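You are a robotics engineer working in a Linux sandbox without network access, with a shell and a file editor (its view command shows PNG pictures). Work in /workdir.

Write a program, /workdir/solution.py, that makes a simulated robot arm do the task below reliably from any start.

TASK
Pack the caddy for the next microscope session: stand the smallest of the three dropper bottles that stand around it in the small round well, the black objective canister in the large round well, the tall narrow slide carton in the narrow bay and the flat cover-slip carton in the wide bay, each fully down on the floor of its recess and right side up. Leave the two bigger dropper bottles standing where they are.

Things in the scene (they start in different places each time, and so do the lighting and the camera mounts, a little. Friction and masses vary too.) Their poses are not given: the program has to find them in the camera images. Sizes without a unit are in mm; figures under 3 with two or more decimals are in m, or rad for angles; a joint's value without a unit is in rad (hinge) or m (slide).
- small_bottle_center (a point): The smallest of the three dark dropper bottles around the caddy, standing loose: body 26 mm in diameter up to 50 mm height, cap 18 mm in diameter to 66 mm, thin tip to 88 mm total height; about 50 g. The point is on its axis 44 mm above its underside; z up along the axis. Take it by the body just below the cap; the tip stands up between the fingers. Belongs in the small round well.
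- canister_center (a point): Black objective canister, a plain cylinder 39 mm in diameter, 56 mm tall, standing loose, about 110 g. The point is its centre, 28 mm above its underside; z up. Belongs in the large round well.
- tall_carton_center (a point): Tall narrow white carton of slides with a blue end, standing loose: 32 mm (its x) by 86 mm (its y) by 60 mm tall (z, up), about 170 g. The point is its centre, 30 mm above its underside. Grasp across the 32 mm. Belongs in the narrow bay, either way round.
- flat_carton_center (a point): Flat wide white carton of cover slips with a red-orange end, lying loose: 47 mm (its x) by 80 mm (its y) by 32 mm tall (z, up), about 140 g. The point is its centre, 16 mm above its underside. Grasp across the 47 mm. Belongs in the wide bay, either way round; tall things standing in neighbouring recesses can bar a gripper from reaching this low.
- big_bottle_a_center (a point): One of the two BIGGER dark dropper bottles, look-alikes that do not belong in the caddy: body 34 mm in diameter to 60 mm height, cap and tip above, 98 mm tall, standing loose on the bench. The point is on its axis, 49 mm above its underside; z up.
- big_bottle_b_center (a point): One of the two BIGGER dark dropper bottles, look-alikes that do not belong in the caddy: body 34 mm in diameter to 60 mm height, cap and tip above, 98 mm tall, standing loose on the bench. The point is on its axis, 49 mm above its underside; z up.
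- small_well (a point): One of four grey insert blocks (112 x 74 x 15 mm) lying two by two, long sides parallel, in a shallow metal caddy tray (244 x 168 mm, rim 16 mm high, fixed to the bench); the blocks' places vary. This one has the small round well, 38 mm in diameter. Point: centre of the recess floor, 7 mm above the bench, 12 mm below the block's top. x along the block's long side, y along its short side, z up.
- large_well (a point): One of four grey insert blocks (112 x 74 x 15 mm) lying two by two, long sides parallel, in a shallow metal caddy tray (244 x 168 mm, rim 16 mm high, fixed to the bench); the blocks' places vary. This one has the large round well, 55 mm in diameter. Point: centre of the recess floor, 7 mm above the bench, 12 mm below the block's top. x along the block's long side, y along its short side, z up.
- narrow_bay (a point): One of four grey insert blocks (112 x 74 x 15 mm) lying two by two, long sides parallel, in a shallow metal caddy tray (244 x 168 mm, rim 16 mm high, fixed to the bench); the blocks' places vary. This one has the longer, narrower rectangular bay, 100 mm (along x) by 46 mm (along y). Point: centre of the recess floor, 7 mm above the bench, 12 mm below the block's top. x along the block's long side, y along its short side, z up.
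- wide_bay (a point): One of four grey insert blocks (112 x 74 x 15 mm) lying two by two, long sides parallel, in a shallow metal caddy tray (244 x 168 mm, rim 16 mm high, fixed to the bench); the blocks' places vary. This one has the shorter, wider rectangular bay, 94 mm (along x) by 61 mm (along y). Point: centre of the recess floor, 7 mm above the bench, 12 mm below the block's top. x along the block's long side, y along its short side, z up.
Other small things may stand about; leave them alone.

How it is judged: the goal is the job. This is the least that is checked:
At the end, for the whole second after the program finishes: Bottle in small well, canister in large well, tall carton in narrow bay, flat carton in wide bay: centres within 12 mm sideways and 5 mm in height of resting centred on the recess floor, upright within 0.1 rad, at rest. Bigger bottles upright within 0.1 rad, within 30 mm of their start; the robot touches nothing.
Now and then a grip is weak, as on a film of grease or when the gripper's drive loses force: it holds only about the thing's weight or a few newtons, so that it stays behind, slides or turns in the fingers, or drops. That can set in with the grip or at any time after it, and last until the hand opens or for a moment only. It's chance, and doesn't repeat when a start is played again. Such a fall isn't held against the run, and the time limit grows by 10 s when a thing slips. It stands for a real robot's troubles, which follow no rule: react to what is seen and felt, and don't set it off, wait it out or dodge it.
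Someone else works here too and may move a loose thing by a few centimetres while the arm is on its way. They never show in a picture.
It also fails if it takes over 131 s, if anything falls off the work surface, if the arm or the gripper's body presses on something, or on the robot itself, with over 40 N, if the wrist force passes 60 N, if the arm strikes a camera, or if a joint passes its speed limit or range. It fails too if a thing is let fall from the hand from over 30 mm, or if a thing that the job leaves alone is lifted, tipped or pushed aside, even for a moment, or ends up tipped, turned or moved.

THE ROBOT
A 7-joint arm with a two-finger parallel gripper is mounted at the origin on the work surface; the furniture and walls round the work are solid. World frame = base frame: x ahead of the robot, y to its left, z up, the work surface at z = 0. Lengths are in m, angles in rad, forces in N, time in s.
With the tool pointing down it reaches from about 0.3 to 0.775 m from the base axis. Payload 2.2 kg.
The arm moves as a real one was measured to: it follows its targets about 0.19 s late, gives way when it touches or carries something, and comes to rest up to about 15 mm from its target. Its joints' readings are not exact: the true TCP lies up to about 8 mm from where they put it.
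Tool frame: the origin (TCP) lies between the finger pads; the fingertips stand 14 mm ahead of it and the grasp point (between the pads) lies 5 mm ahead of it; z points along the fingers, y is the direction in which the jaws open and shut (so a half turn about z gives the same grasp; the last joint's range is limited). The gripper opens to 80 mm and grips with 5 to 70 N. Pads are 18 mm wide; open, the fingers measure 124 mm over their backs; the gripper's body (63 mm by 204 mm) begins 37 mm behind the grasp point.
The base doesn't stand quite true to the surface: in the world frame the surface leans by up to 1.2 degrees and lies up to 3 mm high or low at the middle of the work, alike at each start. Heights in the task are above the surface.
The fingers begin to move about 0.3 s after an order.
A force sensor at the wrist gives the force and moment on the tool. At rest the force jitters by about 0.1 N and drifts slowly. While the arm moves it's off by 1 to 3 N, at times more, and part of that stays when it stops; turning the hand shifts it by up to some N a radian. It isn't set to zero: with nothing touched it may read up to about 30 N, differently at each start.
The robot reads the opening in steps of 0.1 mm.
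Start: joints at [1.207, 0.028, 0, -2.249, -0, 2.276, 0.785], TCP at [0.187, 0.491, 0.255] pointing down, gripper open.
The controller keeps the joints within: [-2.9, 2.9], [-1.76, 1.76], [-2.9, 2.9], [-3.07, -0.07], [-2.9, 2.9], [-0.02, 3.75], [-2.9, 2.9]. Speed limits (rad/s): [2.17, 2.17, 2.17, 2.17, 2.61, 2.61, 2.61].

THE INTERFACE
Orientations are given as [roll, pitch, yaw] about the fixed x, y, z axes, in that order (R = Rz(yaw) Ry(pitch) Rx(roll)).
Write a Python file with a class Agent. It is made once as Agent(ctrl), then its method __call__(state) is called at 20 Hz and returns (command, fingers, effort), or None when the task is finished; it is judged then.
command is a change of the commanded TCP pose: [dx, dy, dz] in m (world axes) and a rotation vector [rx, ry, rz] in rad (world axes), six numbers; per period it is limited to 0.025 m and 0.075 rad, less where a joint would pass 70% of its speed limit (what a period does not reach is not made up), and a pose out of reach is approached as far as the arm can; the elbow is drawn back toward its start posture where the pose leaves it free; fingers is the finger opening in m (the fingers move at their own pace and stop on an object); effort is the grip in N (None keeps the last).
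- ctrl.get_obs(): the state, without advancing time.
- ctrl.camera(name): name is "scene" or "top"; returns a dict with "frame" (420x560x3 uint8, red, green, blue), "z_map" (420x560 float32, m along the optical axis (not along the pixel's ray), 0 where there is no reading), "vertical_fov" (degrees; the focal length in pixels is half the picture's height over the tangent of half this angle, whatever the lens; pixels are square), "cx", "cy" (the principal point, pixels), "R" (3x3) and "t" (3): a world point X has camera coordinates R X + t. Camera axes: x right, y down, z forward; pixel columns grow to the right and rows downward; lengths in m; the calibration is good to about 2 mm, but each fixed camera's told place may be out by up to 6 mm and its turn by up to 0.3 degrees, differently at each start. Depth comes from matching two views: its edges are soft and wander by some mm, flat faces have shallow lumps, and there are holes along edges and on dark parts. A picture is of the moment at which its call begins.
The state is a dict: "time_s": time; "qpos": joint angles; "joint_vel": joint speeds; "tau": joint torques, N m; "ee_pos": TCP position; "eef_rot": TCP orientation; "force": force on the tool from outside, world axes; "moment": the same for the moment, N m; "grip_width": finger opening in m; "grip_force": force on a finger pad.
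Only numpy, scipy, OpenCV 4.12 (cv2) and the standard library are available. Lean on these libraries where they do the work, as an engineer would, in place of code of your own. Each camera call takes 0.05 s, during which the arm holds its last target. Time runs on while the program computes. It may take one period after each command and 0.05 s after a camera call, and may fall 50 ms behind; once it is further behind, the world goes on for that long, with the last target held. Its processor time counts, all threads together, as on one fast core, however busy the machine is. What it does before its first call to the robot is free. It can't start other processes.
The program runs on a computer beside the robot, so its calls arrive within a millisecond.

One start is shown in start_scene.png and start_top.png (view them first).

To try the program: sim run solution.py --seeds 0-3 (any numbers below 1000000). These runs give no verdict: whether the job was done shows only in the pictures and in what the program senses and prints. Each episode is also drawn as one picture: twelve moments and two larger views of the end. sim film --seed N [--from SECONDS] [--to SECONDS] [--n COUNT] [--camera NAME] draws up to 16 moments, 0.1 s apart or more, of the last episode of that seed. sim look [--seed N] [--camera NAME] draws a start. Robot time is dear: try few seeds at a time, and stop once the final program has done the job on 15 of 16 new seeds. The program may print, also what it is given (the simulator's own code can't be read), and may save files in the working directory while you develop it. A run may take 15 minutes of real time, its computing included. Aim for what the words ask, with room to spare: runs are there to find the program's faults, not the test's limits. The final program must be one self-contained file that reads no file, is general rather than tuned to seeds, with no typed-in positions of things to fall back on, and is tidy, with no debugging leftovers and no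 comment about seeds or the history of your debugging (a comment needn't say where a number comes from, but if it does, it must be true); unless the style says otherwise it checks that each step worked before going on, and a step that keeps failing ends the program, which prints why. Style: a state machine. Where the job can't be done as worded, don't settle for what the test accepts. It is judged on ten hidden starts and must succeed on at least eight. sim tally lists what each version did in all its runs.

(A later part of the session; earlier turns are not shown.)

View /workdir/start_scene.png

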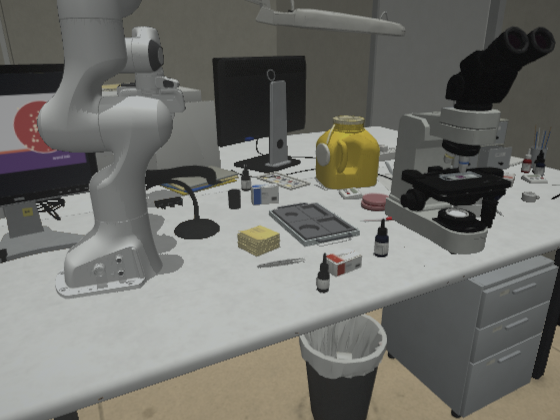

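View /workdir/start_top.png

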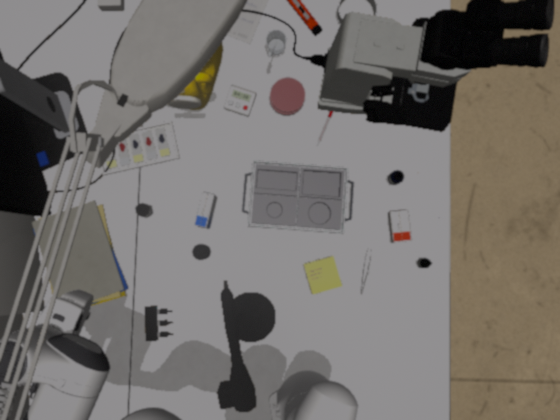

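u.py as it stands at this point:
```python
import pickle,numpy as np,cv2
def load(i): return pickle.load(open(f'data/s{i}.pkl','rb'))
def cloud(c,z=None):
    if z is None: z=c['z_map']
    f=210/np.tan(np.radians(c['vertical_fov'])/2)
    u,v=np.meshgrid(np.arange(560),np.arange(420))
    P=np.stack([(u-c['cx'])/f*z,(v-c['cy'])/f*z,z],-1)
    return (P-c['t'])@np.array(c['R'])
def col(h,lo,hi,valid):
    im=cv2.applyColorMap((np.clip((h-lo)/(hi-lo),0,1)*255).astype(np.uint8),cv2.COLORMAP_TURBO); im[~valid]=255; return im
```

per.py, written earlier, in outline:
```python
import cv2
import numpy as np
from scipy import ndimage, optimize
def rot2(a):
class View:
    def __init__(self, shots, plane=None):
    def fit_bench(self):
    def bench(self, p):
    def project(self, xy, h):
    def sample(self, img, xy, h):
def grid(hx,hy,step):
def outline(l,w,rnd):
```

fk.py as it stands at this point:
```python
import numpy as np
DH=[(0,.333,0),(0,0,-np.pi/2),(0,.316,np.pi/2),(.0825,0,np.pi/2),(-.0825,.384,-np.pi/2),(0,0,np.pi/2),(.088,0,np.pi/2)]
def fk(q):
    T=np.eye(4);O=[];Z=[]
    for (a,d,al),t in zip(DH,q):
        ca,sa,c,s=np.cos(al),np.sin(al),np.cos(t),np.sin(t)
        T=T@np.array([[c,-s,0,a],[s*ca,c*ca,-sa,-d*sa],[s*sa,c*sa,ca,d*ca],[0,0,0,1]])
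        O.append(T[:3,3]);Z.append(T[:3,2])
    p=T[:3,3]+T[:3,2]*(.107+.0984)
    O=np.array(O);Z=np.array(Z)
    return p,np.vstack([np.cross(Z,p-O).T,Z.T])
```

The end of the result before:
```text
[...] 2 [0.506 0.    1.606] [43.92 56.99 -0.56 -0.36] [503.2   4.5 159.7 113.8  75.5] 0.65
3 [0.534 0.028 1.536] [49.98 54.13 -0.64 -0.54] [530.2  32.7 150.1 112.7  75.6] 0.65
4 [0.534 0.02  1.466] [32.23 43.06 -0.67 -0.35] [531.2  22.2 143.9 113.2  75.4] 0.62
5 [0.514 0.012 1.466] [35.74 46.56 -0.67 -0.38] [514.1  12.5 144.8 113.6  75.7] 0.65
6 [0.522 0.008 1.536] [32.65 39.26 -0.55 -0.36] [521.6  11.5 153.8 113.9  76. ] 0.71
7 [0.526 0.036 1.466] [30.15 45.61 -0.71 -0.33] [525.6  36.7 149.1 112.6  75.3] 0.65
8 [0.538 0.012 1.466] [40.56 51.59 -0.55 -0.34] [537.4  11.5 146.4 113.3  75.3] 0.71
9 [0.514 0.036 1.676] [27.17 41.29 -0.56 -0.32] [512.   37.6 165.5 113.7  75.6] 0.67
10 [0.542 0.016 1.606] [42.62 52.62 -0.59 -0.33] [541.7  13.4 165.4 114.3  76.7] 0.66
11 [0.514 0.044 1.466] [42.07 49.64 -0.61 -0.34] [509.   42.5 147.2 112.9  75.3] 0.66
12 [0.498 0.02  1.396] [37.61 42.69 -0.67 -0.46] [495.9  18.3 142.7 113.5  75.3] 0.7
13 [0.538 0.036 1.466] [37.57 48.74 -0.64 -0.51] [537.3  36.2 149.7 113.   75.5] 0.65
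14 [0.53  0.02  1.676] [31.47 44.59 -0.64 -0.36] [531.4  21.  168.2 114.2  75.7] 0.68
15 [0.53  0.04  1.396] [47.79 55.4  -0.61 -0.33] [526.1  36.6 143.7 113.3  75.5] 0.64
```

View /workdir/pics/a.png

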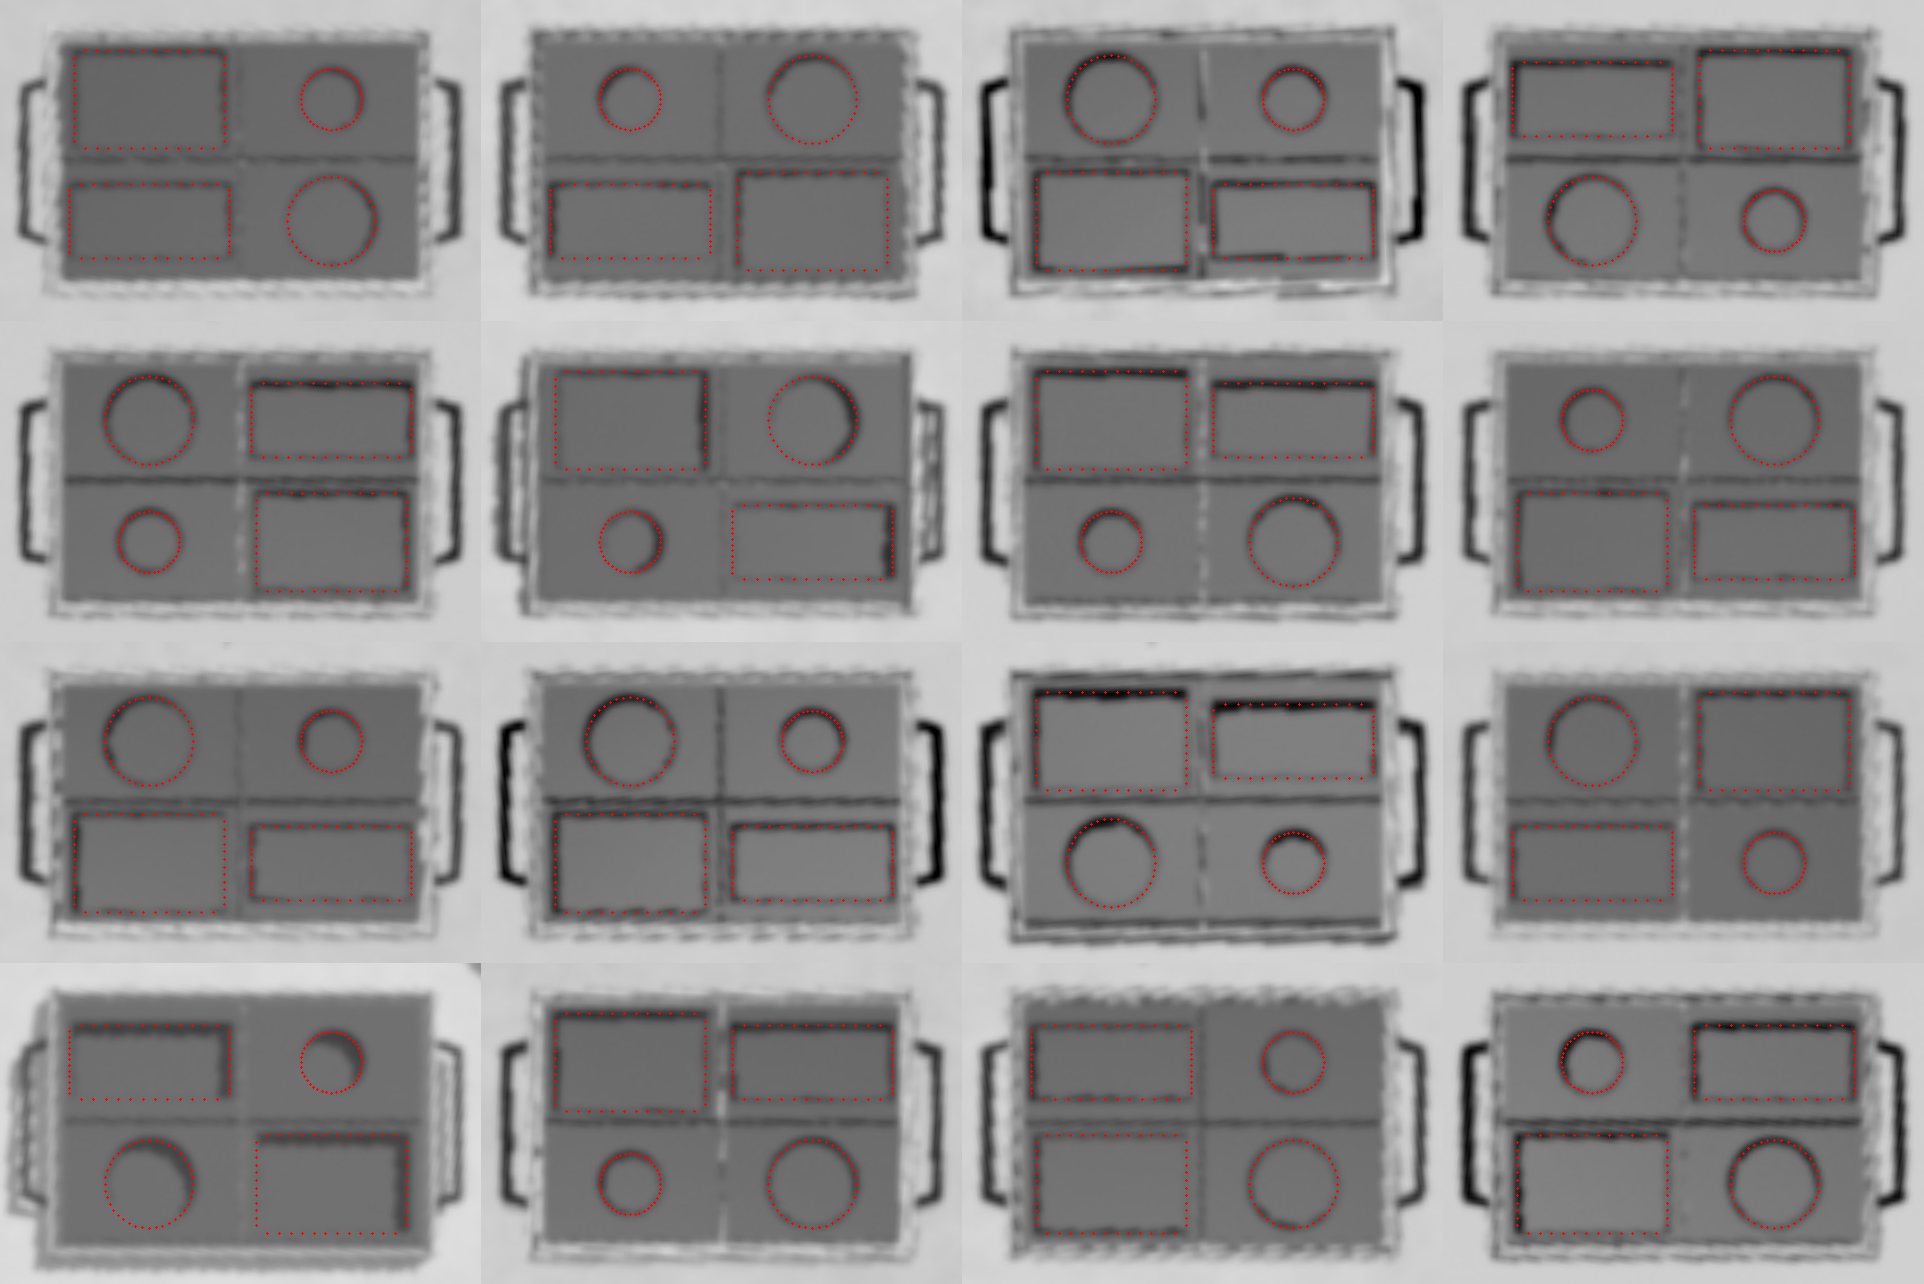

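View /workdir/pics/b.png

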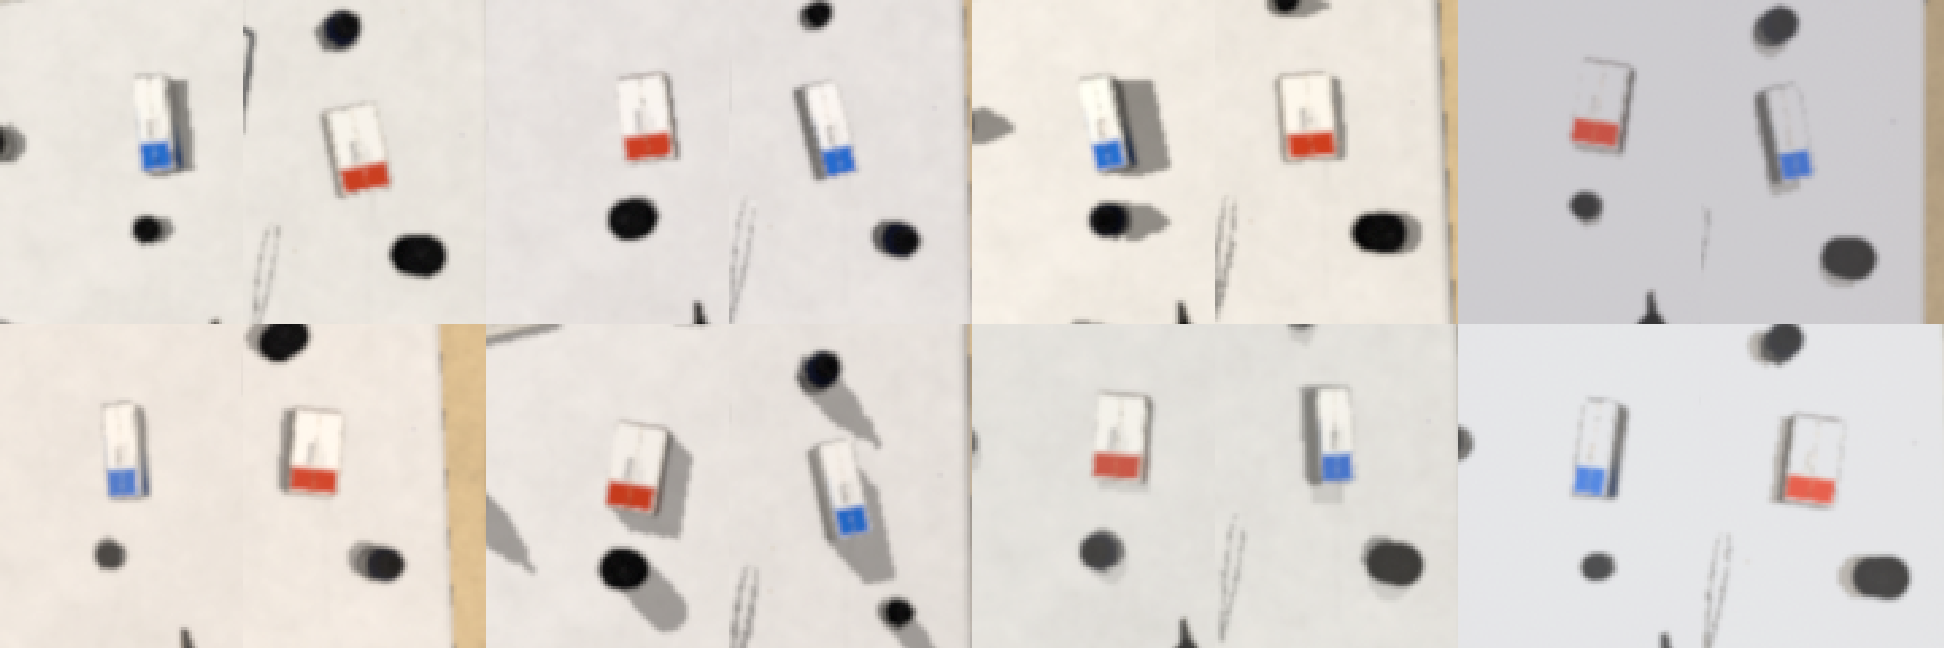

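```bash
cd /workdir; cat > v.py <<'E'
from u import *; from per import *
np.set_printoptions(precision=1,suppress=True)
A=[]
for s in range(16):
    v=View(load(s)['top'])
    G=grid(.22,.46,.002)+[.5,0.05]
    Hs=ndimage.median_filter(np.nan_to_num(v.height,nan=.05),3)
    for name,ch,h in (('tall',v.rgb[...,2]-v.rgb[...,0],.06),('flat',v.rgb[...,0]-v.rgb[...,1],.032)):
        lev=np.median(v.grey[150:300,200:400])
        c=v.sample(ch/lev,G,h); H=v.sample(Hs,G,h)
        lab,n=ndimage.label(c>.2); o=[]
        for i in range(1,n+1):
            m=lab==i
            if m.sum()<30: continue
            pk=np.percentile(c[m],80); m2=m&(c>pk*.55)
            o.append((m2.sum()*4,round(np.median(H[m2])*1e3),round(float(pk),2)))
            if abs(np.median(H[m2])-h)<.015 and 500<m2.sum()*4<1400:
                b=G[m2].mean(0); l2,_=ndimage.label(H>h*.6); mm=l2==np.bincount(l2[m2]).argmax(); cc=G[mm].mean(0)
                o.append(np.linalg.norm(cc-b)*1e3); A.append((h,o[-1]))
        print(s,name,o)
    g=v.sample(v.grey,G,.04)/lev; H=v.sample(Hs,G,.04)
    lab,n=ndimage.label(ndimage.binary_opening(g<.45,iterations=2))
    for i in range(1,n+1):
        m=lab==i
        if not 60<m.sum()<1500 or np.percentile(H[m],75)<.025: continue
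        d=np.percentile(g[m],20); m=ndimage.binary_dilation(m,iterations=2)&(g<d+.25*(1-d))
        P=G[m];e=np.sqrt(np.linalg.eigvalsh(np.cov(P.T)))*4e3
        print('    ',P.mean(0)*1e3,m.sum()*4,e,'dark %.2f h %.0f'%(d,np.percentile(H[m],80)*1e3))
A=np.array(A)
for h in (.06,.032): print(A[A[:,0]==h,1].mean(),A[A[:,0]==h,1].std())
E
python3 v.py
```

```text
0 tall [(np.int64(468), 57, 0.67), (np.int64(400), 20, 0.48)]
0 flat [(np.int64(768), 35, 0.6), np.float64(24.773492642564822), (np.int64(200), 17, 0.23), (np.int64(140), 4, 0.5), (np.int64(140), 5, 0.48)]
     [ 352.1 -271.7] 1256 [34.5 46.6] dark 0.06 h 55
     [ 554.6 -206. ] 700 [28.7 31.3] dark 0.08 h 65
     [373.5 270.1] 360 [20.3 22.8] dark 0.07 h 55
     [450.7 414.9] 708 [28.1 32.5] dark 0.07 h 66
1 tall [(np.int64(464), 58, 0.65), (np.int64(316), 18, 0.47)]
1 flat [(np.int64(100), 5, 0.53), (np.int64(512), 19, 0.26), np.float64(221.8910551559752), (np.int64(748), 31, 0.63), np.float64(27.377828314152275), (np.int64(136), 5, 0.52), (np.int64(144), 7, 0.49)]
     [ 336.4 -282.3] 748 [29.1 33.1] dark 0.06 h 70
     [ 544.  -190.8] 1252 [33.9 47.3] dark 0.05 h 52
     [354.  272.3] 380 [20.9 23.4] dark 0.07 h 52
     [440.5 420. ] 776 [30.  33.2] dark 0.06 h 63
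2 tall [(np.int64(488), 55, 0.7), (np.int64(412), 15, 0.51)]
2 flat [(np.int64(84), 5, 0.55), (np.int64(328), 25, 0.23), (np.int64(768), 32, 0.62), np.float64(25.85726623546689), (np.int64(144), 5, 0.5), (np.int64(140), 3, 0.49)]
     [ 339.1 -284.2] 712 [27.9 32.7] dark 0.07 h 66
     [ 544.9 -215.2] 360 [19.7 23.7] dark 0.07 h 52
     [364.3 262.7] 1112 [34.2 41.6] dark 0.07 h 57
     [450.7 423.7] 736 [28.4 33.5] dark 0.07 h 67
3 tall [(np.int64(508), 57, 0.72), np.float64(28.032454214145126), (np.int64(404), 15, 0.51)]
3 flat [(np.int64(108), 3, 0.53), (np.int64(176), 22, 0.23), (np.int64(744), 35, 0.69), np.float64(24.76500992609562), (np.int64(136), 2, 0.56), (np.int64(148), 5, 0.57)]
     [ 332.3 -271.8] 396 [19.4 26.2] dark 0.04 h 48
     [ 553.7 -216.4] 772 [28.4 34.9] dark 0.06 h 68
     [353.4 278. ] 1064 [33.9 40.2] dark 0.06 h 54
     [423.6 412.4] 756 [28.4 34.2] dark 0.06 h 60
     [664.4 466.3] 1980 [ 20.6 159.7] dark 0.37 h 566
4 tall [(np.int64(456), 56, 0.77), (np.int64(396), 14, 0.5)]
4 flat [(np.int64(756), 30, 0.67), np.float64(27.967373274651557), (np.int64(100), 6, 0.57), (np.int64(432), 21, 0.24), (np.int64(156), 7, 0.56), (np.int64(156), 5, 0.55)]
     [ 333.8 -268.8] 368 [19.1 24.8] dark 0.05 h 48
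     [ 544.7 -214.5] 736 [28.2 33.6] dark 0.07 h 66
     [355.  269.9] 1064 [33.5 40.6] dark 0.06 h 55
     [715.6 299.3] 420 [12.3 44.1] dark 0.32 h 105
     [417.4 419.7] 780 [29.  34.6] dark 0.06 h 67
     [654.3 466.3] 1668 [ 16.4 143.2] dark 0.37 h 562
5 tall [(np.int64(472), 57, 0.68), (np.int64(372), 20, 0.48)]
5 flat [(np.int64(776), 31, 0.61), np.float64(27.473845912593994), (np.int64(144), 22, 0.22), (np.int64(152), 4, 0.49), (np.int64(148), 5, 0.49)]
     [ 706.7 -245.3] 5680 [ 34.5 233. ] dark 0.08 h 178
     [ 343.4 -277.1] 1280 [33.9 48.5] dark 0.05 h 53
     [ 558.3 -201.4] 396 [20.9 24.4] dark 0.06 h 46
     [371.3 272.6] 728 [27.8 33.6] dark 0.05 h 69
     [463.3 419.3] 772 [29.4 33.9] dark 0.05 h 62
     [671.4 465. ] 1932 [ 18.7 151.2] dark 0.36 h 568
6 tall [(np.int64(536), 52, 0.6), np.float64(29.596610752984038), (np.int64(420), 20, 0.45)]
6 flat [(np.int64(788), 29, 0.56), np.float64(27.813129174508056), (np.int64(168), 0, 0.44), (np.int64(168), 5, 0.46)]
     [ 333.2 -278.3] 1352 [36.6 47.3] dark 0.31 h 53
     [ 543.3 -211. ] 872 [29.7 37.5] dark 0.32 h 65
     [367.2 268.1] 436 [22.  25.6] dark 0.30 h 51
     [413.3 427.9] 852 [30.5 35.8] dark 0.23 h 66
     [672.9 464.4] 1720 [ 16.9 140.9] dark 0.39 h 564
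7 tall [(np.int64(476), 56, 0.7), (np.int64(384), 14, 0.52)]
7 flat [(np.int64(776), 33, 0.62), np.float64(26.740734289199377), (np.int64(152), 6, 0.5), (np.int64(156), 28, 0.51)]
     [ 342.2 -274.6] 764 [28.8 34.2] dark 0.05 h 70
     [ 552.4 -213.3] 416 [20.6 26.1] dark 0.04 h 53
     [368.1 265.9] 1072 [34.5 39.7] dark 0.04 h 51
     [710.9 302.8] 776 [22.8 45.8] dark 0.33 h 63
     [659.3 455.5] 2532 [ 21.7 201.5] dark 0.35 h 562
     [441.3 426.8] 784 [28.6 35.2] dark 0.04 h 65
8 tall [(np.int64(496), 56, 0.5), (np.int64(352), 14, 0.43)]
8 flat [(np.int64(784), 29, 0.59), np.float64(25.1223167075508), (np.int64(112), 5, 0.51), (np.int64(388), 21, 0.26), (np.int64(164), 6, 0.38), (np.int64(176), 3, 0.38)]
     [ 334.9 -278.5] 732 [28.3 33.3] dark 0.17 h 68
     [ 543.9 -194.8] 1220 [33.9 46.1] dark 0.08 h 56
     [359.4 278.2] 408 [22.3 23.5] dark 0.32 h 52
     [430.4 410.1] 784 [30.4 33. ] dark 0.31 h 67
9 tall [(np.int64(488), 56, 0.69), (np.int64(404), 17, 0.5)]
9 flat [(np.int64(96), 6, 0.58), (np.int64(756), 28, 0.69), np.float64(27.746481748930126), (np.int64(156), 2, 0.57), (np.int64(144), 7, 0.57)]
     [ 336.3 -287.1] 1284 [34.7 47.4] dark 0.05 h 54
     [ 545.4 -215.6] 380 [19.4 25.5] dark 0.06 h 50
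     [366.2 262.9] 700 [27.  33.1] dark 0.07 h 66
     [468.3 405.6] 764 [29.2 33.7] dark 0.06 h 67
     [664.8 466.6] 2168 [ 23.8 166.9] dark 0.36 h 568
10 tall [(np.int64(484), 56, 0.7), (np.int64(440), 16, 0.49)]
10 flat [(np.int64(776), 34, 0.64), np.float64(27.51952836370637), (np.int64(140), 3, 0.52), (np.int64(144), 6, 0.52)]
     [ 709.9 -250.5] 4260 [ 27.5 230.5] dark 0.06 h 178
     [ 349.1 -280.7] 412 [21.3 25.2] dark 0.05 h 50
     [ 565.4 -198.1] 760 [29.4 33.3] dark 0.05 h 67
     [359.6 272.3] 1100 [34.4 40.9] dark 0.05 h 54
     [465.2 410.1] 760 [28.1 34.7] dark 0.05 h 65
     [684.1 473.6] 1612 [ 18.4 123.6] dark 0.37 h 569
11 tall [(np.int64(500), 56, 0.71), (np.int64(400), 16, 0.49)]
11 flat [(np.int64(104), 9, 0.48), (np.int64(284), 21, 0.23), (np.int64(748), 32, 0.62), np.float64(24.246084849590652), (np.int64(140), 7, 0.5), (np.int64(140), 3, 0.5)]
     [ 340.9 -269.1] 392 [19.7 25.7] dark 0.04 h 51
     [ 555.6 -195.2] 752 [28.4 34. ] dark 0.05 h 66
     [353.4 279.7] 1056 [33.5 40.4] dark 0.05 h 55
     [421.2 429.7] 736 [28.1 33.5] dark 0.06 h 62
     [670.8 463. ] 1852 [ 17.3 152.7] dark 0.38 h 566
12 tall [(np.int64(472), 57, 0.68), (np.int64(312), 21, 0.47)]
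12 flat [(np.int64(92), 3, 0.51), (np.int64(860), 25, 0.27), np.float64(4.375155954703582), (np.int64(772), 33, 0.6), np.float64(26.30097512114853), (np.int64(132), 4, 0.49), (np.int64(136), 4, 0.5)]
     [ 326.2 -275.9] 380 [21.5 22.7] dark 0.06 h 51
     [ 542.3 -210.4] 712 [28.3 32.3] dark 0.06 h 64
     [359.5 266.3] 1092 [33.8 41.3] dark 0.05 h 55
     [714.  310.9] 1084 [16.9 86.8] dark 0.35 h 125
     [422.2 415.8] 732 [27.3 34.5] dark 0.05 h 70
     [668.  462.5] 2124 [ 19.1 156. ] dark 0.40 h 565
13 tall [(np.int64(516), 54, 0.56), np.float64(30.14442493583681), (np.int64(444), 14, 0.46)]
13 flat [(np.int64(788), 33, 0.5), np.float64(26.032659081400823), (np.int64(168), 1, 0.35), (np.int64(172), 9, 0.36)]
     [ 334.4 -276.9] 1388 [36.4 48.8] dark 0.27 h 56
     [ 560.4 -204.3] 444 [22.5 25.4] dark 0.29 h 47
     [355.8 284.8] 784 [30.5 32.9] dark 0.30 h 68
     [457.7 418.9] 836 [30.1 35.7] dark 0.29 h 64
14 tall [(np.int64(460), 57, 0.67), (np.int64(428), 11, 0.56)]
14 flat [(np.int64(792), 31, 0.63), np.float64(28.86725691054859), (np.int64(112), 7, 0.51), (np.int64(456), 20, 0.26), (np.int64(136), 4, 0.52), (np.int64(140), 4, 0.5)]
     [ 332.9 -270.6] 740 [28.7 33. ] dark 0.06 h 66
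     [ 548.7 -203.9] 396 [20.9 25. ] dark 0.06 h 52
     [364. 285.] 1132 [35.1 41.2] dark 0.06 h 57
     [417.2 435.8] 744 [29.6 32.3] dark 0.08 h 69
15 tall [(np.int64(520), 54, 0.58), np.float64(29.320141779485997), (np.int64(420), 14, 0.38)]
15 flat [(np.int64(796), 30, 0.57), np.float64(27.50497005729352), (np.int64(108), 5, 0.48), (np.int64(176), 3, 0.39), (np.int64(172), 4, 0.4)]
     [ 336.5 -277.1] 1372 [35.5 49.6] dark 0.31 h 56
     [ 546.6 -194. ] 868 [29.2 38. ] dark 0.29 h 63
     [348.8 272.5] 432 [20.9 26.5] dark 0.35 h 46
     [461.1 409.2] 892 [30.8 37.4] dark 0.33 h 63
29.273407920612993 0.7754483971908722
36.243064651115596 45.33025928159875
```

```bash
cd /workdir; cat fk.py h.py > e2.py; cat >> e2.py <<'E'
D=np.array([.004,.018,.004,.013,.016,.016,.012])
class Agent(Base):
    def __call__(s,st):
        s.st=st
        Rm=Rot.from_euler('xyz',st['eef_rot'])
        if s.g is None:
            s.p=st['ee_pos'].copy(); s.R=Rm; s.g=s.run(); s.cp=s.p.copy(); s.cR=Rm; s.H=[(s.p,s.R)]*5; s.I=np.zeros(6); s.mode=(0,0,0)
        try: p,R=next(s.g)
        except StopIteration:
            pickle.dump((s.log,s.pics),open('data/exp.pkl','wb')); return None
        v=np.r_[p-s.p,(R*s.R.inv()).as_rotvec()]*20
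        s.p=np.array(p); s.R=R; s.H=s.H[1:]+[(s.p,R)]
        kp,ki,fr=s.mode
        e=np.r_[s.H[0][0]-st['ee_pos'],(s.H[0][1]*Rm.inv()).as_rotvec()]
        lim=np.r_[[.006]*3,[.02]*3]; e=np.clip(e,-lim,lim)
        s.I+=ki*e*.05
        J=fk(st['qpos'])[1]; k=[0,1,3,4,5,6]
        sg=np.clip(np.linalg.solve(J[:,k],v/.02+e/.004),-1,1)
        u=s.I+kp*e+fr*J[:,k]@(D[k]*sg)
        cp=p+u[:3]; cR=Rot.from_rotvec(u[3:])*R
        cmd=np.r_[cp-s.cp,(cR*s.cR.inv()).as_rotvec()]; s.cp=cp; s.cR=cR
        s.log.append(dict(st,cp=s.p.copy(),cr=R.as_euler('xyz'),tag=s.tag,e=s.H[0][0]-st['ee_pos']))
        return cmd,s.f,s.e
    def run(s):
        yield from s.move([.42,.2,.17],0,2.5)
        for m in ((1,4,0),(.3,2,.7),(1.5,7,0)):
            s.mode=m
            for i,(p,y,T) in enumerate((([.5,.08,.11],.8,1.5),([.5,.08,.07],.8,1),([.504,.076,.07],.8,.4),([.45,-.1,.12],0,1.8),([.45,-.1,.08],0,1))):
                s.tag='%s %d'%(m,i); n=len(s.log)
                yield from s.move(p,y,T); o=[np.abs([l['e'] for l in s.log[n:]]).max(0)*1e3]
                for j in range(3):
                    yield from s.wait(.3); o.append((s.st['ee_pos']-p)*1e3)
                print(s.tag,*[np.round(x,1) for x in o],np.round((Rot.from_euler('xyz',s.st['eef_rot'])*s.R.inv()).as_rotvec()*1e3))
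E
sim run e2.py --seeds 1
```

```text
seed 1: ran (34.4 s)
  peaks (forces smoothed over 0.04 s; joint_speed as a share of its limit): {'wrist_N': 2.55, 'joint_speed': 0.54}
  printed:
    (1, 4, 0) 0 [3.8 5.3 4.3] [ 1.3  4.5 -1.4] [ 2.5 -3.1 -1.4] [ 1.6  2.8 -1.5] [1. 2. 4.]
    (1, 4, 0) 1 [4.7 3.  7.9] [ 4.2  2.  -1.9] [ 2.1 -1.1 -2.9] [1.4 1.6 0.4] [ 2. -6.  3.]
    (1, 4, 0) 2 [1.4 1.6 0.5] [-0.8 -1.4  1.2] [-0.4  1.3  1.8] [-0.4 -0.9  1.2] [ 1. -1.  1.]
    (1, 4, 0) 3 [6.9 4.7 7. ] [-3.  -1.5  2. ] [-2.   3.5  1.7] [-2.7 -1.8  1.1] [ 2.  1. -5.]
    (1, 4, 0) 4 [2.9 3.6 5.1] [ 3.7 -0.  -2.6] [ 2.2 -1.1 -2.1] [0.7 0.2 0.1] [ 2. -1.  0.]
    (0.3, 2, 0.7) 0 [8.  4.8 3.7] [ 1.4 -0.7 -0.4] [ 1.2  0.8 -0.4] [ 1.4 -1.  -0.6] [-3. -2.  2.]
    (0.3, 2, 0.7) 1 [2.4 1.5 6.7] [ 1.2 -0.2 -1.7] [ 1.7  0.6 -0.7] [ 1.8 -0.  -0.7] [ 1. -1. -2.]
    (0.3, 2, 0.7) 2 [1.8 0.3 0.8] [-0.  -0.3  0.1] [0.  0.1 0.1] [-0.1 -0.   0. ] [ 1. -3. -1.]
    (0.3, 2, 0.7) 3 [6.9 3.7 4. ] [-1.5  1.6  0.9] [-2.  -0.4  0.8] [-1.5  1.4  0.8] [ 5.  2. -3.]
    (0.3, 2, 0.7) 4 [2.7 1.4 7.4] [ 1.8 -0.9 -1.3] [ 1.7 -0.6 -1.4] [ 1.3  0.1 -1.7] [ 1.  1. -1.]
    (1.5, 7, 0) 0 [6.1 8.3 5.9] [ 1.  -6.6 -3.8] [1.3 7.  4.3] [-3.2 -8.2 -2.1] [ -5.   6. -15.]
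    (1.5, 7, 0) 1 [6.9 8.8 7.5] [-2.8 -0.2 -3.8] [2.5 0.3 3.1] [-3.2 -0.9 -0.9] [0. 7. 2.]
    (1.5, 7, 0) 2 [5.4 8.8 2.7] [-3.3  7.6 -4. ] [ 5.5 -8.2  0.6] [-3.9  8.8 -2.5] [ 3. 12. 15.]
    (1.5, 7, 0) 3 [ 8.3 13.2  7.3] [2.7 0.8 3.3] [-2.8 -0.7 -2.6] [3.  0.5 0.5] [ 1.  0. -5.]
    (1.5, 7, 0) 4 [7.1 9.3 7.7] [ 2.1 -9.7  0.3] [-0.2  8.  -1.9] [-0.3 -6.8  2.8] [ -5.  -4. -16.]
seed 1 drawn, picture: /workdir/pics/film_18_1.png
1 run
```

```bash
cd /workdir; cat > v.py <<'E'
import pickle,numpy as np
from fk import *
from scipy.spatial.transform import Rotation as Rot
np.set_printoptions(precision=1,suppress=True,linewidth=200)
L,_=pickle.load(open('data/exp.pkl','rb'))
for i,l in enumerate(L):
    if l['tag'].startswith('(0.3') and l['tag'][-1] in '34' : print(l['tag'][-1],l['cp']*1e3,l['e']*1e3,l['joint_vel']*1e3,l['force']-L[0]['force'],l['moment']*1e2)
E
python3 v.py
```

```text
3 [504.  76.  70.] [ 0.1  0.  -0. ] [  0.9   0.5  -1.1   0.3  -1.5  -6.3 -14.2] [-2.  -0.8  0.1] [ -9.8   9.1 -18.2]
3 [503.9  75.7  70.1] [0.2 0.  0. ] [  9.4  -0.1  -9.1  -0.1   0.2  -5.9 -20.1] [-2.  -0.9  0.2] [ -9.3   9.2 -16.7]
3 [503.7  75.1  70.3] [0.3 0.  0. ] [ 18.8  -0.1 -15.8   0.   -0.6  -5.9 -12.7] [-1.9 -1.   0. ] [ -9.6   9.9 -17. ]
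3 [503.4  74.   70.6] [0.3 0.1 0.1] [ 22.8   0.1 -21.6  -0.4  -0.3  -2.3  -0.1] [-2.4 -0.7  0.2] [ -9.7   9.9 -17.6]
3 [502.8  72.2  71.1] [0.3 0.2 0.1] [ 21.9   0.1 -29.5   0.1  20.2  -0.3  -0.1] [-2.4 -0.7  0.3] [ -8.   10.3 -15.8]
3 [502.1  69.8  71.8] [0.2 0.4 0.2] [ 10.7   0.1 -31.8  -0.3  47.7  -5.8   0.2] [-2.4 -0.7  0.5] [ -8.5   7.1 -16.8]
3 [501.1  66.5  72.7] [-0.   0.6  0.4] [  0.    0.1 -33.8   0.2  69.5 -18.3  -0.2] [-2.4 -0.7 -0. ] [ -6.7  10.6 -15.5]
3 [499.9  62.6  73.8] [-0.4  0.6  0.8] [ -0.3   1.2 -46.8  -0.   83.   -6.9   0.9] [-2.2 -0.6 -0.2] [ -8.3   9.9 -16.9]
3 [498.4  57.8  75.2] [-1.1  0.4  1.3] [  0.   -1.8 -62.1  -0.   77.5  -0.6  -0.3] [-2.1 -1.1  0.2] [ -7.3   9.7 -16.6]
3 [496.7  52.2  76.7] [-2.2 -0.   1.9] [  0.3 -14.2 -82.2  -6.6  68.3   0.3  -0.6] [-2.3 -0.8  0.7] [ -5.9   9.1 -16.1]
3 [494.8  46.   78.5] [-3.4 -0.6  2.5] [  -0.4  -40.  -104.8  -31.1   59.7   -0.7   41.5] [-1.9 -0.3  0.1] [ -5.5   6.2 -16.9]
3 [492.7  39.1  80.5] [-4.6 -1.1  2.9] [  -0.1  -71.6 -129.6  -62.6   64.4   -0.3  107.2] [-1.7  0.4  0.3] [ -6.3   6.1 -15.5]
3 [490.4  31.5  82.6] [-5.6 -1.8  3.3] [  -0.3 -107.9 -154.1 -101.1   95.     0.6  171.1] [-2.1 -1.2  0.7] [ -4.8   5.6 -17.2]
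3 [487.9  23.5  84.9] [-6.3 -2.5  3.6] [  -3.1 -144.8 -175.9 -139.9  140.9   -0.8  228. ] [-1.9 -0.4 -0.5] [ -4.9   7.3 -15.7]
3 [485.3  15.   87.3] [-6.7 -3.1  3.8] [ -28.3 -180.5 -180.6 -175.7  171.     0.5  267.7] [-3.   0.1 -0.9] [ -3.8   6.5 -17.4]
3 [482.6   6.2  89.8] [-6.9 -3.6  3.8] [ -62.6 -210.6 -183.9 -207.8  167.     0.4  290.9] [-3.1 -0.2 -0.6] [ -2.8   6.8 -17.3]
3 [479.8  -2.9  92.4] [-6.7 -3.7  3.9] [ -91.2 -237.3 -197.2 -229.1  138.2  -39.5  310.5] [-3.  -0.2 -0.7] [ -0.8   6.7 -16.5]
3 [477. -12.  95.] [-6.1 -3.4  4. ] [-113.4 -257.3 -215.8 -239.9   92.   -84.9  326.4] [-3.3 -2.4 -2.1] [ -4.7   6.1 -17.5]
3 [474.2 -21.1  97.6] [-5.1 -2.7  4. ] [-127.1 -273.9 -234.9 -244.    43.7  -93.6  344.2] [-4.4 -1.5 -0.2] [ -4.2   9.1 -18.8]
3 [471.4 -30.2 100.2] [-4.3 -1.7  3.9] [-140.7 -283.6 -244.5 -246.5   37.9  -77.   363.4] [-2.  -1.3  0.5] [ -6.5   9.4 -15.6]
3 [468.7 -39.  102.7] [-3.6 -0.8  3.6] [-159.2 -289.5 -237.6 -244.5   81.4  -47.7  380.8] [-3.7 -1.6 -1.3] [ -7.3  10.  -19.2]
3 [466.1 -47.5 105.1] [-3.1  0.   3. ] [-178.9 -290.6 -221.8 -235.6  126.9  -25.1  381.6] [-4.6 -1.2 -0.8] [ -8.5   9.  -18.6]
3 [463.6 -55.5 107.4] [-2.8  0.6  2.4] [-190.4 -287.1 -212.4 -221.5  121.6  -44.   381.1] [-3.4 -2.7 -0.2] [ -5.4   9.2 -20.8]
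3 [461.3 -63.1 109.5] [-2.2  1.2  1.8] [-192.7 -281.1 -206.4 -202.7   91.5  -85.8  389.5] [-4.3 -1.7  0.7] [ -8.5   7.8 -19.8]
3 [459.2 -70.  111.5] [-1.4  1.6  1.2] [-189.5 -268.5 -199.8 -183.    55.6 -107.8  396.9] [-4.6 -0.4  0.5] [ -7.9  10.8 -19.8]
3 [457.3 -76.2 113.3] [-0.5  1.9  0.7] [-181.8 -252.7 -193.2 -168.5    2.1 -100.1  393.3] [-5.3 -1.7 -0.6] [ -7.5   9.3 -21. ]
3 [455.6 -81.8 114.8] [0.3 2.1 0.2] [-170.1 -233.5 -180.1 -150.7   -0.8  -85.3  369.5] [-5.9 -1.8  1. ] [ -8.6  12.1 -18.6]
3 [454.1 -86.6 116.2] [ 1.   2.  -0.2] [-160.6 -210.8 -159.7 -132.8    0.3  -72.7  353.5] [-7.  -1.6  0.7] [ -8.5  11.4 -20.5]
3 [452.9 -90.5 117.3] [ 1.5  1.9 -0.6] [-157.  -187.7 -135.5 -114.2    0.2  -62.1  351.9] [-7.  -2.2  1. ] [ -8.5  11.1 -21.1]
3 [451.9 -93.8 118.2] [ 2.   1.7 -0.9] [-155.6 -162.2 -108.2  -95.9    9.7  -48.   341.1] [-6.3 -2.3  0.5] [ -6.3  12.4 -20.3]
3 [451.2 -96.2 118.9] [ 2.2  1.6 -1.2] [-150.9 -138.1  -82.1  -78.1   32.2  -22.5  302.8] [-4.6 -2.   0.2] [ -7.1  13.6 -21.7]
3 [450.6 -98.  119.4] [ 2.2  1.5 -1.6] [-143.3 -113.1  -58.7  -57.7   32.1   -1.6  257.7] [-6.6 -0.9 -0.3] [ -6.4  15.2 -20.8]
3 [450.3 -99.1 119.7] [ 1.8  1.6 -2.1] [-132.1  -89.1  -36.6  -25.6   18.8   -0.   215.6] [-7.  -0.3 -0. ] [ -3.1  17.3 -19.6]
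3 [450.1 -99.7 119.9] [ 0.9  1.8 -2.7] [-118.6  -62.2  -16.4   -1.6   -2.    -1.6  172.7] [-5.8 -0.8  0.5] [ -7.8   2.  -20.6]
3 [ 450. -100.  120.] [ 0.5  2.  -2.9] [-101.4  -19.6    0.5   -0.2   -0.4  -40.2  124.3] [-6.5 -0.7  0.9] [ -6.9   8.  -21.3]
3 [ 450. -100.  120.] [ 1.   2.  -2.2] [-70.2   2.8   0.3  -1.9   1.2 -87.3  55.4] [-7.1 -0.4 -0.2] [ -5.5  14.2 -21.7]
3 [ 450. -100.  120.] [ 1.8  1.9 -1.5] [-38.2   0.7  -0.2  -0.5   0.4 -71.6   0.8] [-6.9 -0.2 -0.4] [ -7.3  12.6 -19.9]
3 [ 450. -100.  120.] [ 2.2  1.6 -1.1] [ -6.8   0.6   2.2  -0.3   0.1 -16.7   0.1] [-6.9 -0.3 -0. ] [ -5.5  14.8 -19.6]
3 [ 450. -100.  120.] [ 2.1  1.2 -1. ] [ 0.2  1.5 20.2 -0.4  1.   0.5 -0.2] [-6.4  0.1  0.5] [ -5.2   9.5 -20.7]
3 [ 450. -100.  120.] [ 1.9  0.5 -1. ] [-1.6 -1.5 34.4  1.  -0.5  0.5 -0.2] [-6.2  0.   0.1] [ -4.8   9.8 -20.5]
3 [ 450. -100.  120.] [ 1.8 -0.3 -0.9] [-8.1 -0.1 43.3  1.3 -0.3  0.3  0. ] [-6.6 -0.2 -0.4] [ -0.9  11.5 -19.7]
3 [ 450. -100.  120.] [ 1.6 -1.1 -0.9] [-17.9   0.4  45.1  -0.7  -0.5  -2.9  -0. ] [-6.2 -0.  -0.2] [ -0.8   9.1 -19.2]
3 [ 450. -100.  120.] [ 1.5 -1.6 -0.9] [-29.1   0.4  40.9  -0.8  -0.   -0.1  -0.1] [-6.4  0.  -0.1] [  0.4   9.9 -17.8]
3 [ 450. -100.  120.] [ 1.5 -1.7 -0.9] [-40.3  -0.9  34.5   0.4   0.3   1.5  -0.2] [-6.1  0.1 -0.2] [  0.1   9.1 -20.1]
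3 [ 450. -100.  120.] [ 1.6 -1.4 -0.9] [-49.2   0.2  29.8   0.4   0.2   0.2   0.2] [-6.2  0.1 -0.2] [  0.3   8.8 -17.8]
3 [ 450. -100.  120.] [ 1.7 -0.9 -0.8] [-55.6   0.4  28.2  -0.8   0.2  -0.6   0.8] [-6.3 -0.3  0.2] [ -3.2   9.9 -20.4]
3 [ 450. -100.  120.] [ 1.8 -0.3 -0.8] [-57.3  -0.5  29.2  -0.3   0.4  -0.3  -0.3] [-6.6 -0.6 -0. ] [ -4.1   8.8 -19.4]
3 [ 450. -100.  120.] [ 1.9  0.2 -0.8] [-54.3  -0.6  35.7   0.6   0.2   0.3  -0.4] [-6.5 -0.5  0. ] [ -4.2  10.1 -20.2]
3 [ 450. -100.  120.] [ 2.   0.4 -0.8] [-49.8  -0.4  42.7  -0.4   0.1   1.2  -0. ] [-6.3 -0.5  0.3] [ -5.   12.  -19.7]
3 [ 450. -100.  120.] [ 2.   0.3 -0.8] [-41.9   0.7  48.9   0.1  -1.8  -1.2  -1.2] [-6.5 -0.5  0. ] [ -4.9  10.4 -20.1]
3 [ 450. -100.  120.] [ 1.9 -0.  -0.7] [-34.5  -0.1  51.6  -0.5  -9.5  -0.1  -0.3] [-6.5 -0.7  0.1] [ -3.8  10.  -19.3]
3 [ 450. -100.  120.] [ 1.8 -0.5 -0.7] [-29.9   0.2  49.6   0.2 -13.1   0.5   1.1] [-6.6 -0.5  0. ] [ -2.2   9.5 -19.8]
3 [ 450. -100.  120.] [ 1.7 -1.  -0.7] [-28.5   0.4  45.5   1.8 -16.6  -0.4  16. ] [-6.6 -0.9 -0.2] [ -3.   10.2 -19. ]
3 [ 450. -100.  120.] [ 1.6 -1.3 -0.7] [-31.1   0.5  39.5   3.  -19.8  -0.2  28.5] [-6.4 -0.3 -0.1] [ -1.8  10.2 -19.5]
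4 [ 450. -100.  120.] [ 1.5 -1.4 -0.8] [-35.2   0.7  34.3   2.2 -23.6   0.1  32.2] [-6.3  0.   0.1] [ -1.6   8.1 -20.2]
4 [ 450.  -100.   119.7] [ 1.5 -1.3 -0.8] [-41.8  -0.7  30.1   3.  -24.6  -0.5  19.9] [-6.3 -0.2  0.1] [ -1.9   8.9 -20.1]
4 [ 450.  -100.   118.9] [ 1.5 -0.9 -0.8] [-48.8   0.4  29.2   1.5 -26.1   0.8  -0.7] [-6.3 -0.2  0. ] [ -1.5   9.2 -19.7]
4 [ 450.  -100.   117.7] [ 1.6 -0.5 -0.8] [-52.9   0.2  33.2   0.5 -30.7  -0.1  -0.6] [-6.3 -0.3 -0.4] [ -2.9   9.8 -19.9]
4 [ 450.  -100.   115.9] [ 1.7 -0.2 -0.9] [-55.4  -0.2  41.3  -0.3 -23.3   1.    0.4] [-6.4 -0.2 -0.3] [ -4.6  11.2 -21. ]
4 [ 450.  -100.   113.5] [ 1.7 -0.  -1.1] [-55.7   1.   51.8  -0.5  -2.6   1.   -0.2] [-6.3 -0.4 -0.1] [ -2.3   9.7 -20.6]
4 [ 450.  -100.   110.6] [ 1.7 -0.1 -1.8] [-59.2   4.   63.4  -0.   -0.5  -0.7   0.3] [-6.2 -0.3  0.1] [ -2.7   9.4 -19.8]
4 [ 450.  -100.   107.3] [ 1.7 -0.3 -2.8] [-62.1  19.   68.9   0.7  -0.1  22.8   0.1] [-6.5 -0.2  0.2] [ -3.   10.7 -20.5]
4 [ 450.  -100.   103.7] [ 1.6 -0.5 -4.1] [-57.3  47.2  67.4   0.6   0.1  67.6   0.3] [-6.7 -0.5  0.5] [ -3.2  10.6 -20. ]
4 [ 450. -100.  100.] [ 1.3 -0.6 -5.3] [-52.1  82.1  62.    0.5  -0.2 112.6  -0.4] [-6.3 -0.5  0.7] [ -1.9   9.6 -19.5]
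4 [ 450.  -100.    96.3] [ 1.  -0.7 -6.4] [-49.2 123.5  58.5  -0.1  -0.8 153.2   1.1] [-6.7 -0.2  0. ] [ -1.6   8.8 -18.9]
4 [ 450.  -100.    92.7] [ 0.8 -0.7 -7.2] [-47.5 164.5  56.   -0.7   0.1 187.4   0.3] [-6.8  0.2  0.7] [ -1.6   9.5 -19.6]
4 [ 450.  -100.    89.4] [ 0.8 -0.7 -7.4] [-49.3 201.5  54.4  -0.3   0.7 212.2  -0.2] [-7.4 -0.8  0.4] [ -2.3   9.3 -18.9]
4 [ 450.  -100.    86.5] [ 0.9 -0.6 -7.2] [-50.4 228.6  54.7  -0.5  -0.1 227.5  -0. ] [-5.8  0.2  0.6] [ -1.7   9.9 -20.4]
4 [ 450.  -100.    84.1] [ 1.3 -0.5 -6.5] [-52.6 243.9  55.3   0.3  -0.1 231.    0.2] [-6.2 -0.3  0.9] [ -2.    8.7 -19.3]
4 [ 450.  -100.    82.3] [ 1.8 -0.3 -5.5] [-53.3 249.2  56.2   5.7  -0.1 222.3   0.4] [-6.5 -0.9  0.2] [ -0.3  10.3 -18.2]
4 [ 450.  -100.    81.1] [ 2.3 -0.2 -4.2] [-54.3 245.8  56.4  16.5   0.5 203.9   0.7] [-6.1  0.3  0.6] [ -0.1  11.4 -20.3]
4 [ 450.  -100.    80.3] [ 2.6 -0.2 -2.8] [-52.9 233.   56.3  30.6  -0.9 178.6  -0. ] [-6.2 -0.8  0.7] [ -2.4  10.  -19.8]
4 [ 450. -100.   80.] [ 2.7 -0.1 -1.3] [-52.  212.9  54.2  43.9   0.1 148.3  -0.3] [-7.6 -1.   0.1] [ -2.4  11.5 -20. ]
4 [ 450. -100.   80.] [2.6 0.  0.1] [-49.2 182.   51.2  51.7   0.4 111.1  -0.4] [-6.3  0.  -0.5] [ -2.1  11.9 -19.8]
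4 [ 450. -100.   80.] [2.2 0.1 1.4] [-46.1 144.9  47.   55.4  -0.4  73.1   0.4] [-6.7 -0.2 -0.7] [ -0.4  10.7 -18.4]
4 [ 450. -100.   80.] [1.8 0.2 2.5] [-43.5 104.4  42.6  55.6  -0.3  17.    0.2] [-5.9 -0.6 -0. ] [ -1.3   6.6 -19.1]
4 [ 450. -100.   80.] [1.5 0.3 3.4] [-41.3  56.7  39.2  47.1  -1.7   0.9  -0.2] [-6.4  0.2 -0.4] [ -0.3  11.2 -19.4]
4 [ 450. -100.   80.] [0.6 0.5 3.2] [-39.4  -9.6  35.7  39.3   0.7   3.8   0. ] [-6.4  0.1 -0.8] [ -1.3  13.3 -18.5]
4 [ 450. -100.   80.] [-0.7  0.7  2.4] [-36.7 -11.4  34.   44.    0.6   1.6   0.5] [-6.2 -0.2  0.3] [ -2.    8.1 -19.7]
4 [ 450. -100.   80.] [-1.6  0.8  1.6] [-34.1 -16.3  31.2  12.5  -0.5   1.1  -0.7] [-5.3 -0.2  0.5] [ -2.4   4.1 -20. ]
4 [ 450. -100.   80.] [-1.8  0.9  1.3] [-31.9  -4.9  29.    1.3  -0.7   3.4   0.2] [-5.9 -0.2  0.5] [ -3.8   6.5 -19.1]
4 [ 450. -100.   80.] [-1.8  0.8  1.3] [-30.1  -1.1  27.4  -0.6   0.1  -2.7   0.2] [-6.5 -0.3  0.1] [ -1.1   9.5 -21. ]
4 [ 450. -100.   80.] [-1.8  0.8  1.3] [-28.1   0.6  26.    0.3  -0.5   0.8  -0.8] [-6.5 -0.   0.1] [ -1.3   9.7 -20.4]
4 [ 450. -100.   80.] [-1.8  0.8  1.4] [-26.3   0.6  25.1  -1.5  -0.7   0.1   0.2] [-6.3 -0.2  0.1] [ -1.1   8.5 -19.5]
4 [ 450. -100.   80.] [-1.8  0.8  1.4] [-22.7  -0.3  22.3  -0.3   0.4  -0.2   0.3] [-6.6 -0.2  0.2] [ -1.9  10.  -19. ]
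4 [ 450. -100.   80.] [-1.8  0.7  1.4] [-14.9   0.   17.2  -1.3   0.5  -0.9   0.7] [-6.4 -0.2  0.2] [ -1.4  10.5 -18.5]
4 [ 450. -100.   80.] [-1.7  0.6  1.4] [-8.9 -0.1 11.8 -2.4  0.2 -0.1 -0.4] [-6.4 -0.   0.3] [ -1.6   8.9 -21.4]
4 [ 450. -100.   80.] [-1.7  0.5  1.5] [-3.8 -0.5  8.7 -3.5 -0.4  0.5 -0.2] [-6.6 -0.4  0.3] [ -1.4   9.3 -19.2]
4 [ 450. -100.   80.] [-1.6  0.3  1.5] [-1.6 -0.   7.3 -3.9  0.1  0.8  0.4] [-6.5 -0.4  0.3] [ -1.8   9.2 -19.5]
4 [ 450. -100.   80.] [-1.6  0.2  1.6] [-2.1 -0.7  7.1 -4.2  0.8 -0.1 -0.3] [-6.3 -0.2  0.1] [ -3.4  10.3 -20.9]
4 [ 450. -100.   80.] [-1.5  0.   1.6] [-4.7  0.7  7.6 -3.1 -0.1 -0.7  0.6] [-6.4 -0.   0.2] [ -1.9   9.8 -19.6]
4 [ 450. -100.   80.] [-1.4 -0.   1.7] [-7.3 -0.4  8.5 -2.7  0.8 -0.1 -0.3] [-6.2 -0.1  0.1] [ -2.7   9.4 -19.4]
```

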